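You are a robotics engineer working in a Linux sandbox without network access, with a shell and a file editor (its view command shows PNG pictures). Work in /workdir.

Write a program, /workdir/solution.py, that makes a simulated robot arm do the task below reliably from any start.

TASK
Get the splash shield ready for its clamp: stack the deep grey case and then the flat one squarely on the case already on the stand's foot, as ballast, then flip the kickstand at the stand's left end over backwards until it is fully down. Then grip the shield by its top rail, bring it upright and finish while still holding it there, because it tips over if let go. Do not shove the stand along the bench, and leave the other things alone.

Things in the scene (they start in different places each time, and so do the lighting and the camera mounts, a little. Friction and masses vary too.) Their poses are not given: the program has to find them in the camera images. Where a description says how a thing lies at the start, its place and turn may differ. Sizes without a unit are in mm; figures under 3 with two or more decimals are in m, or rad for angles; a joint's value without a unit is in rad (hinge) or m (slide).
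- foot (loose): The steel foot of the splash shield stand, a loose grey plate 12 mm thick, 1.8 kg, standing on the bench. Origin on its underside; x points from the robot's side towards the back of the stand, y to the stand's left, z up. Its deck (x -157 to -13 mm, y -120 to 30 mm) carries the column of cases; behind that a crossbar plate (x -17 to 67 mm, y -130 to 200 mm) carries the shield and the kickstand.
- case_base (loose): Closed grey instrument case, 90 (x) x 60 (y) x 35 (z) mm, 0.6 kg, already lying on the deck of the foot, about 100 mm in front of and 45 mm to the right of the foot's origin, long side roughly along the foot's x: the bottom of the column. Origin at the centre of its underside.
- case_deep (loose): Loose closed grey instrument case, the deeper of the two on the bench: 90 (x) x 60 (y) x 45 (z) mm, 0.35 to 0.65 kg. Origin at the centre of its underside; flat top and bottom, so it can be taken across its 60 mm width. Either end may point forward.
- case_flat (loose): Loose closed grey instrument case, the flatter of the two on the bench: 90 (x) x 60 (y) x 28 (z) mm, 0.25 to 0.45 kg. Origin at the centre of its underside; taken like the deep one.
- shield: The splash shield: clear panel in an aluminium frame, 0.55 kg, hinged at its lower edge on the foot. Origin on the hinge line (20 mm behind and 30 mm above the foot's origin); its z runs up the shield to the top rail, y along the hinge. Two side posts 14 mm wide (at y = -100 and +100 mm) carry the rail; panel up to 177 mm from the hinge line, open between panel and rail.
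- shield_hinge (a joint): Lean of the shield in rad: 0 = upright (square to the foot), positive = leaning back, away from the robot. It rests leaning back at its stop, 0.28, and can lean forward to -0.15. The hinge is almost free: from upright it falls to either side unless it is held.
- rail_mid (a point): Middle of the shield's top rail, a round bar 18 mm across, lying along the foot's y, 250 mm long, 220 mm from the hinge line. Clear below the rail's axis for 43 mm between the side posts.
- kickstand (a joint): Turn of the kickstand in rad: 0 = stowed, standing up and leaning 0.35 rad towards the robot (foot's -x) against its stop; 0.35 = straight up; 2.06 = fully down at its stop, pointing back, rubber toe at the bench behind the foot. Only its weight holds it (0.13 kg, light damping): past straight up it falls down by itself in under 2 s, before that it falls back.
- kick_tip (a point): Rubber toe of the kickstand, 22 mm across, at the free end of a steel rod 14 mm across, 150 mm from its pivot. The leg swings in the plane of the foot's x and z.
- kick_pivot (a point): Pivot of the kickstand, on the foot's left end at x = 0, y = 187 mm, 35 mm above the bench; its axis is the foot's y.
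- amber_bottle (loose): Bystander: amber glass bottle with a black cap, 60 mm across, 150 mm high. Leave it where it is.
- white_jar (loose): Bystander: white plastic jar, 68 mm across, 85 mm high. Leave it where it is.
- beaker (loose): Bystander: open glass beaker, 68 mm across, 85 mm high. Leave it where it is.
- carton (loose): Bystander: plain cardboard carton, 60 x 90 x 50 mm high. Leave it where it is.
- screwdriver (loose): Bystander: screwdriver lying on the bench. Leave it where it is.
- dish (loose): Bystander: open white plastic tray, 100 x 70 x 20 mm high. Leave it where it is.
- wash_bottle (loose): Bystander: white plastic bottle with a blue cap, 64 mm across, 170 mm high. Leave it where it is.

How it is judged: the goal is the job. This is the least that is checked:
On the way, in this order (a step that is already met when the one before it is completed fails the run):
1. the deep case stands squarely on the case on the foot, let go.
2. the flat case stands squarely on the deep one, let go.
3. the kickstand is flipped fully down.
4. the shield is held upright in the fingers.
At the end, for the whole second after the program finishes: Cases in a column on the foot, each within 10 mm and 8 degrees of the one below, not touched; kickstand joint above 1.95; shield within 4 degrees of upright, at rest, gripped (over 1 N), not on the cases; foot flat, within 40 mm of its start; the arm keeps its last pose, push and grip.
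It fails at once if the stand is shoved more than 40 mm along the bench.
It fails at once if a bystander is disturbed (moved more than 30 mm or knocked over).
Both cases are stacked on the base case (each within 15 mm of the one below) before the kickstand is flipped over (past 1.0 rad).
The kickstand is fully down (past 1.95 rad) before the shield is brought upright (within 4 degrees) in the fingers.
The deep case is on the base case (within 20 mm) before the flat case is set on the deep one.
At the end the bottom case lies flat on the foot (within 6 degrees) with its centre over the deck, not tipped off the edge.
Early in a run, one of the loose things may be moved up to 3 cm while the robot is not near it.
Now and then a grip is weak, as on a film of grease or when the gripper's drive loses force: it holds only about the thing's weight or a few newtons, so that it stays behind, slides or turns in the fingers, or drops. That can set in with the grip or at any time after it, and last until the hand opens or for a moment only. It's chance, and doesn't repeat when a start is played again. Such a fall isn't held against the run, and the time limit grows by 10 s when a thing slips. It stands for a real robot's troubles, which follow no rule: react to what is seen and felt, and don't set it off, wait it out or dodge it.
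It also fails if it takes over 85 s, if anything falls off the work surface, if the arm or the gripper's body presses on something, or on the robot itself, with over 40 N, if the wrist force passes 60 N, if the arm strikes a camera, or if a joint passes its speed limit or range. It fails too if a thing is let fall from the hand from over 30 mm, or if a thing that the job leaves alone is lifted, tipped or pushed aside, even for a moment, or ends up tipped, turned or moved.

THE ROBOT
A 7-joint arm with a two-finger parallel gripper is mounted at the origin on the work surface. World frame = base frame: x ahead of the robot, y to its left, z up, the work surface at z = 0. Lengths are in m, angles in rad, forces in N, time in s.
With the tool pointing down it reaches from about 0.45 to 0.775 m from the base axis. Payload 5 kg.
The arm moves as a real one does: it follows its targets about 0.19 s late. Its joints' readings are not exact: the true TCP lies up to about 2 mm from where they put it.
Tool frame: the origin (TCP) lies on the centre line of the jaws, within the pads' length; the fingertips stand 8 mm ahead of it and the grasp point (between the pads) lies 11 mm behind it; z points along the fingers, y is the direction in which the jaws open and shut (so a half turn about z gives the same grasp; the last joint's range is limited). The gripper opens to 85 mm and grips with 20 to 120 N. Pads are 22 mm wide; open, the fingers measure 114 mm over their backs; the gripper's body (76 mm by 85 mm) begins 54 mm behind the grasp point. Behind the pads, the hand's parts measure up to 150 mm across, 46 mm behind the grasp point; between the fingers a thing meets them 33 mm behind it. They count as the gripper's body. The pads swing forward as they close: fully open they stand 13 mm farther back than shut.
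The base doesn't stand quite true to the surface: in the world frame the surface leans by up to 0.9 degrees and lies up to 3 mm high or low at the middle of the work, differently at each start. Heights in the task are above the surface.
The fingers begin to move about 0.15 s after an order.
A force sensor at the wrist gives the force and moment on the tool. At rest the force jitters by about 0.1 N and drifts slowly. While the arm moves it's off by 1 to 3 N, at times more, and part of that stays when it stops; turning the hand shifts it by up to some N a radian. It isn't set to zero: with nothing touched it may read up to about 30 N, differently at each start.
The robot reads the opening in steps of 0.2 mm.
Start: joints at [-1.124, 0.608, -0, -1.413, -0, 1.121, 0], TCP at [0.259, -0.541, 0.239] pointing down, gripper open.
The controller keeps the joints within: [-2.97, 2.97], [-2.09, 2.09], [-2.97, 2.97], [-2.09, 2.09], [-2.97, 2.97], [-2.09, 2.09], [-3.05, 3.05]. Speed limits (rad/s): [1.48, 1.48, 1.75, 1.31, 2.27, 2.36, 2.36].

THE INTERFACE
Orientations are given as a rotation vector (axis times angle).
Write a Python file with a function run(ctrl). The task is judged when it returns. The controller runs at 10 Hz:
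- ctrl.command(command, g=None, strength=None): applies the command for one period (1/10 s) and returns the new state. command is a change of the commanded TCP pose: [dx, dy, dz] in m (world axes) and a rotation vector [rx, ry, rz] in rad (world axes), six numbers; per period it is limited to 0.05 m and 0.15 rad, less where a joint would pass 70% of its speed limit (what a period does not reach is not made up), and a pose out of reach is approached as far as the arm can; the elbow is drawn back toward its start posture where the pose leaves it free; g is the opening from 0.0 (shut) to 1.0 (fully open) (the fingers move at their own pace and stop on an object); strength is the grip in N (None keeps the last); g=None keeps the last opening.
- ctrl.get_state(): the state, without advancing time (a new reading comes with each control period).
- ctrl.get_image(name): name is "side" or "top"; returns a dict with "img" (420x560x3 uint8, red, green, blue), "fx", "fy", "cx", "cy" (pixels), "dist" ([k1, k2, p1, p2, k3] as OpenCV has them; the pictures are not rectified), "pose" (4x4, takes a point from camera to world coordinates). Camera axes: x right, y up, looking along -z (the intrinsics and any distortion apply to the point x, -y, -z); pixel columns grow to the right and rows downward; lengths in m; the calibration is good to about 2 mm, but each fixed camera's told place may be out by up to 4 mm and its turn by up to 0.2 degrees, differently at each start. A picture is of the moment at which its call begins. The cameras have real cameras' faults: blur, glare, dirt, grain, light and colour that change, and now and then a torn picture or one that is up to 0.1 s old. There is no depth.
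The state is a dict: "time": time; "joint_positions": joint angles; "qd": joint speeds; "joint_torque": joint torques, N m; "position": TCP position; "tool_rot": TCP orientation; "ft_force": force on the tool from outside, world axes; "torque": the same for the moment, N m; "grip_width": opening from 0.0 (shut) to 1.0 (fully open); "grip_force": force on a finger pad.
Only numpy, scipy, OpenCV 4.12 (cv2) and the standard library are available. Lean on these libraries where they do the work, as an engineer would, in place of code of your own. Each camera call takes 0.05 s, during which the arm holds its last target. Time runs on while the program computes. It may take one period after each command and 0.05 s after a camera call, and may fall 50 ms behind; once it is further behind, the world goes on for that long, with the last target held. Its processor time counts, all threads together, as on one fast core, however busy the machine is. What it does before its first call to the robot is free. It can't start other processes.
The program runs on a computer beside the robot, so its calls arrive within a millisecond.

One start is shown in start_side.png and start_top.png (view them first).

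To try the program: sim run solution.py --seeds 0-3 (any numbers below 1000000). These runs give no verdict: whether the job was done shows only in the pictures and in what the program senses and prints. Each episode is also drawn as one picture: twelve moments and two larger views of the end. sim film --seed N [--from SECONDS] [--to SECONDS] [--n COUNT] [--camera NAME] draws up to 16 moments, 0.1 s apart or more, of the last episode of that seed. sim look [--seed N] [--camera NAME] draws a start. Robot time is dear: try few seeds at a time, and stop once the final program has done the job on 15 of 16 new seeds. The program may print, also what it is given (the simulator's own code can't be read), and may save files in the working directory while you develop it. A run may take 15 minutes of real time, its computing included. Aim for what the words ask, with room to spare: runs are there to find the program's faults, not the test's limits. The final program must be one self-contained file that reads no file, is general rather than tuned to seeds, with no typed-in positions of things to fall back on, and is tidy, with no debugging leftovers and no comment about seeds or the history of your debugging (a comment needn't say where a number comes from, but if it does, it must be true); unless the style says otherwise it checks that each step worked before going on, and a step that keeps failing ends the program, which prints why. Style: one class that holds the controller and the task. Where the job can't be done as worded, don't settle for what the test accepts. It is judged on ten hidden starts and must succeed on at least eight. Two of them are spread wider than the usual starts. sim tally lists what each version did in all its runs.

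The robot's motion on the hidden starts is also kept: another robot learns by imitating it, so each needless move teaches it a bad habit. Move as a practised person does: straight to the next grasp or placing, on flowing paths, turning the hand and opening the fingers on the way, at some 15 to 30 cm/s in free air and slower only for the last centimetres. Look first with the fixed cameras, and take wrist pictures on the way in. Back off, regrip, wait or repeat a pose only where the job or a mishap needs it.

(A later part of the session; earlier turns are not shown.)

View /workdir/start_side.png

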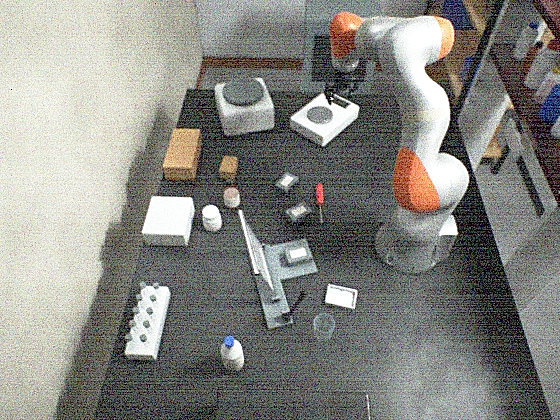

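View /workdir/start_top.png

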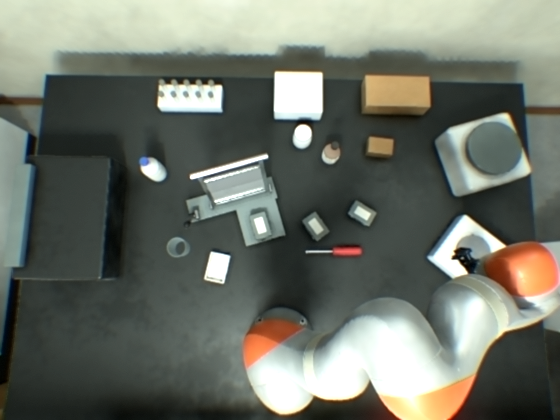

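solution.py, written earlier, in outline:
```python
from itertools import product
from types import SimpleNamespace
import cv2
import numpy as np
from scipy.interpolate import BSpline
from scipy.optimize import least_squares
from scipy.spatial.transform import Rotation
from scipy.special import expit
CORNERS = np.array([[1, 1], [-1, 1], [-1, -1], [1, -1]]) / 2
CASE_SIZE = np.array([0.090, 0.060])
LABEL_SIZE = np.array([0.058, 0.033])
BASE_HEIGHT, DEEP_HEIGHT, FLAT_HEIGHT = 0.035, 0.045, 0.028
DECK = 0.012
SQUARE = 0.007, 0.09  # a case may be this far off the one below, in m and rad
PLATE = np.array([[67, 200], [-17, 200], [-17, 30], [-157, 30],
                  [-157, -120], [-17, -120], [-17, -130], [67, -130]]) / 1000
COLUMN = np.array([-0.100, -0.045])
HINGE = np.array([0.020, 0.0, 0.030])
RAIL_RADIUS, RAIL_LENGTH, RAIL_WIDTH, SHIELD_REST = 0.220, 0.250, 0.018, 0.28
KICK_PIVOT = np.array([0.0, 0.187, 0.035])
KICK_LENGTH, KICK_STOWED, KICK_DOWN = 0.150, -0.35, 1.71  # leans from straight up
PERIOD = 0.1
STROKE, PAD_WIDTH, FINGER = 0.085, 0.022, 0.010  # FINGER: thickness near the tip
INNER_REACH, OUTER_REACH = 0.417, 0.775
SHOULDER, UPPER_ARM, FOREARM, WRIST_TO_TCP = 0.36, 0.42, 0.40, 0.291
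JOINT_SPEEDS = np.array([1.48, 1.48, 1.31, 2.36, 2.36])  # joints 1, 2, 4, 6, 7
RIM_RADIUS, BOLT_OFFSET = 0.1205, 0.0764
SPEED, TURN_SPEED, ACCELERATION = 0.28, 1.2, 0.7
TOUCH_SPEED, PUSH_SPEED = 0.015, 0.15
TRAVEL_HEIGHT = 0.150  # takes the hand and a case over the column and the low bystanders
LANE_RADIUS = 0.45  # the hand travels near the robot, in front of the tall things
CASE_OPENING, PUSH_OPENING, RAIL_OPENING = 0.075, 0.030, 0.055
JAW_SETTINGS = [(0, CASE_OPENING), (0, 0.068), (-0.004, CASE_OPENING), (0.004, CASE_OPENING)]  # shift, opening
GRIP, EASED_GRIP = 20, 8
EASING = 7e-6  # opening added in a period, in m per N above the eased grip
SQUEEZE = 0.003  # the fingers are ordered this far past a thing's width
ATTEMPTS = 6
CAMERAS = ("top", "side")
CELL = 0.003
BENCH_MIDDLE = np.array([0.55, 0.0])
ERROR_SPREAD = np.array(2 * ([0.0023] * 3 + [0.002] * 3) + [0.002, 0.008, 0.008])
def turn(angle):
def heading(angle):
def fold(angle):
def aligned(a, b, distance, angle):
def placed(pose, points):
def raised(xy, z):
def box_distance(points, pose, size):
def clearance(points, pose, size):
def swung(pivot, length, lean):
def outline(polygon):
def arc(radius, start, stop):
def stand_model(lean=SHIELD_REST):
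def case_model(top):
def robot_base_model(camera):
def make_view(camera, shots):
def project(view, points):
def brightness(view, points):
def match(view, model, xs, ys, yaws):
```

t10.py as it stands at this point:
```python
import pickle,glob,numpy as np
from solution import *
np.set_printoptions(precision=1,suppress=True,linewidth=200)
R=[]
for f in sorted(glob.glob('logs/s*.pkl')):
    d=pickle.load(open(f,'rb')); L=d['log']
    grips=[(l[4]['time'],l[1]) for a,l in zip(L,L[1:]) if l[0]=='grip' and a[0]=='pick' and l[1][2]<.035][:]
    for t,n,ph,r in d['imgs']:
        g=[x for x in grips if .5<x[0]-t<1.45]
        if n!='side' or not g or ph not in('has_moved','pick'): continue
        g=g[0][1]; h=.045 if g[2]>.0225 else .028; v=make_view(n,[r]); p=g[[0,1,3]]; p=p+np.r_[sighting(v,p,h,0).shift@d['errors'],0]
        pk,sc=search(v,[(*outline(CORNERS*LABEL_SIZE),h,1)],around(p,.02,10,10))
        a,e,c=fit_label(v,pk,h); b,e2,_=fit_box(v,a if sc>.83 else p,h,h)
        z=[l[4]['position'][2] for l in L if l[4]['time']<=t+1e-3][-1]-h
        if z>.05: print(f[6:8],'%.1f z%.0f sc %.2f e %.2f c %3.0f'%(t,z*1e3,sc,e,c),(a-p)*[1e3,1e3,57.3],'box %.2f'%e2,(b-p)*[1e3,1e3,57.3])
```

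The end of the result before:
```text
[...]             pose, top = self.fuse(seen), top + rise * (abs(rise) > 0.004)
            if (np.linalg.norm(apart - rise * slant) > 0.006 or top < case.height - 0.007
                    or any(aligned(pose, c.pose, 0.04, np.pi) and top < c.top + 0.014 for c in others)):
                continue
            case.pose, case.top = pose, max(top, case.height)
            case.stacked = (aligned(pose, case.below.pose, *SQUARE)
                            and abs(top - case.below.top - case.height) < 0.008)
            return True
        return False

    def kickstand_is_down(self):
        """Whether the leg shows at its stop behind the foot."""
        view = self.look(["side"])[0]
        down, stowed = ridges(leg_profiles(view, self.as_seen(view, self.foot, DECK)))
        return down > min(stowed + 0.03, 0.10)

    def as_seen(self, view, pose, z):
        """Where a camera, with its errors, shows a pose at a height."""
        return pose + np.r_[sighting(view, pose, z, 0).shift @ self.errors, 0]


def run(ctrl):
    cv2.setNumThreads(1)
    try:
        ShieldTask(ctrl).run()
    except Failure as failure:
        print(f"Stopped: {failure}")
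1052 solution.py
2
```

```bash
cd /workdir; cat > t14.py <<'E'
import pickle,glob,numpy as np,cv2,sys
from solution import *
o=[]
for f in sorted(glob.glob('logs/s*.pkl'))[:16]:
    d=pickle.load(open(f,'rb')); S=[x[3] for x in d['imgs'] if x[1]=='side'][-4:]; v=make_view('side',S)
    p=d['foot']+np.r_[sighting(v,d['foot'],DECK,0).shift@d['errors'],0]; p,_=polish(v,stand_model(0)[:1],p,.006,.03)
    U=[project(v,placed(p,swung(HINGE,.22,np.radians(a))+[0,.125,0])-np.r_[d['errors'][-2:]*.25,0]) for a in(0,-4,4)]
    u=U[0].astype(int); im=np.mean([s['img'] for s in S],0)[u[1]-22:u[1]+23,u[0]-22:u[0]+23]
    im=cv2.resize(np.uint8(255*(im-im.min())/np.ptp(im)),None,fx=10,fy=10,interpolation=cv2.INTER_CUBIC)
    for q,c in zip(U,[(0,255,0),(255,0,0),(255,0,0)]): cv2.drawMarker(im,tuple(np.int32((q-u+22.5)*10)),c,0,14,2)
    cv2.putText(im,f[6:-4],(5,20),0,.7,(255,255,0),2); o.append(im)
cv2.imwrite('a.png',np.vstack([np.hstack(o[k:k+4]) for k in range(0,len(o),4)])[...,::-1])
E
python3 t14.py; grep -n "^ *def " solution.py | awk '{print $3}' | cut -d'(' -f1 | sort | uniq -d; grep -n "^def \|^class " solution.py | tr '\n' ' ' | cut -c1-3000; awk 'length>115{print FILENAME": "FNR}' solution.py
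```

View /workdir/a.png

```text

guess,
model,
points):
pose,
z):
63:def turn(angle): 67:def heading(angle): 71:def fold(angle): 76:def aligned(a, b, distance, angle): 80:def placed(pose, points): 87:def raised(xy, z): 92:def box_distance(points, pose, size): 98:def clearance(points, pose, size): 102:def swung(pivot, length, lean): 107:def outline(polygon): 118:def arc(radius, start, stop): 128:def stand_model(lean=SHIELD_REST): 134:def case_model(top): 138:def robot_base_model(camera): 147:def make_view(camera, shots): 159:def project(view, points): 167:def brightness(view, points): 173:def match(view, model, xs, ys, yaws): 192:def best_pose(scores, xs, ys, yaws): 197:def around(pose, reach, swing, step): 203:def search(view, model, axes): 207:def polish(view, model, pose, reach, swing): 226:def coverage(polygon, pixels, blur=0.9): 235:def fit_faces(view, pose, faces, region): 258:def fit_label(view, pose, top): 266:def fit_box(view, pose, top, height): 277:def sighting(view, pose, z, spread): 288:def mean_pose(poses, spreads): 297:def sight_case(view, guess, top, height, reach, swing): 322:def sight_stand(view, guess, reach, swing, lean=SHIELD_REST): 331:def stands_out(view, points): 343:def leg_profiles(view, foot): 354:def ridges(profiles): 363:def joint_angles(poses): 374:def trajectory(points, first_speed, last_speed, top_speed): 399:def at_height(pose, z): 403:class Mishap(Exception): 407:class Failure(Exception): 411:class ShieldTask: 1047:def run(ctrl): 
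solution.py: 631
solution.py: 879
```

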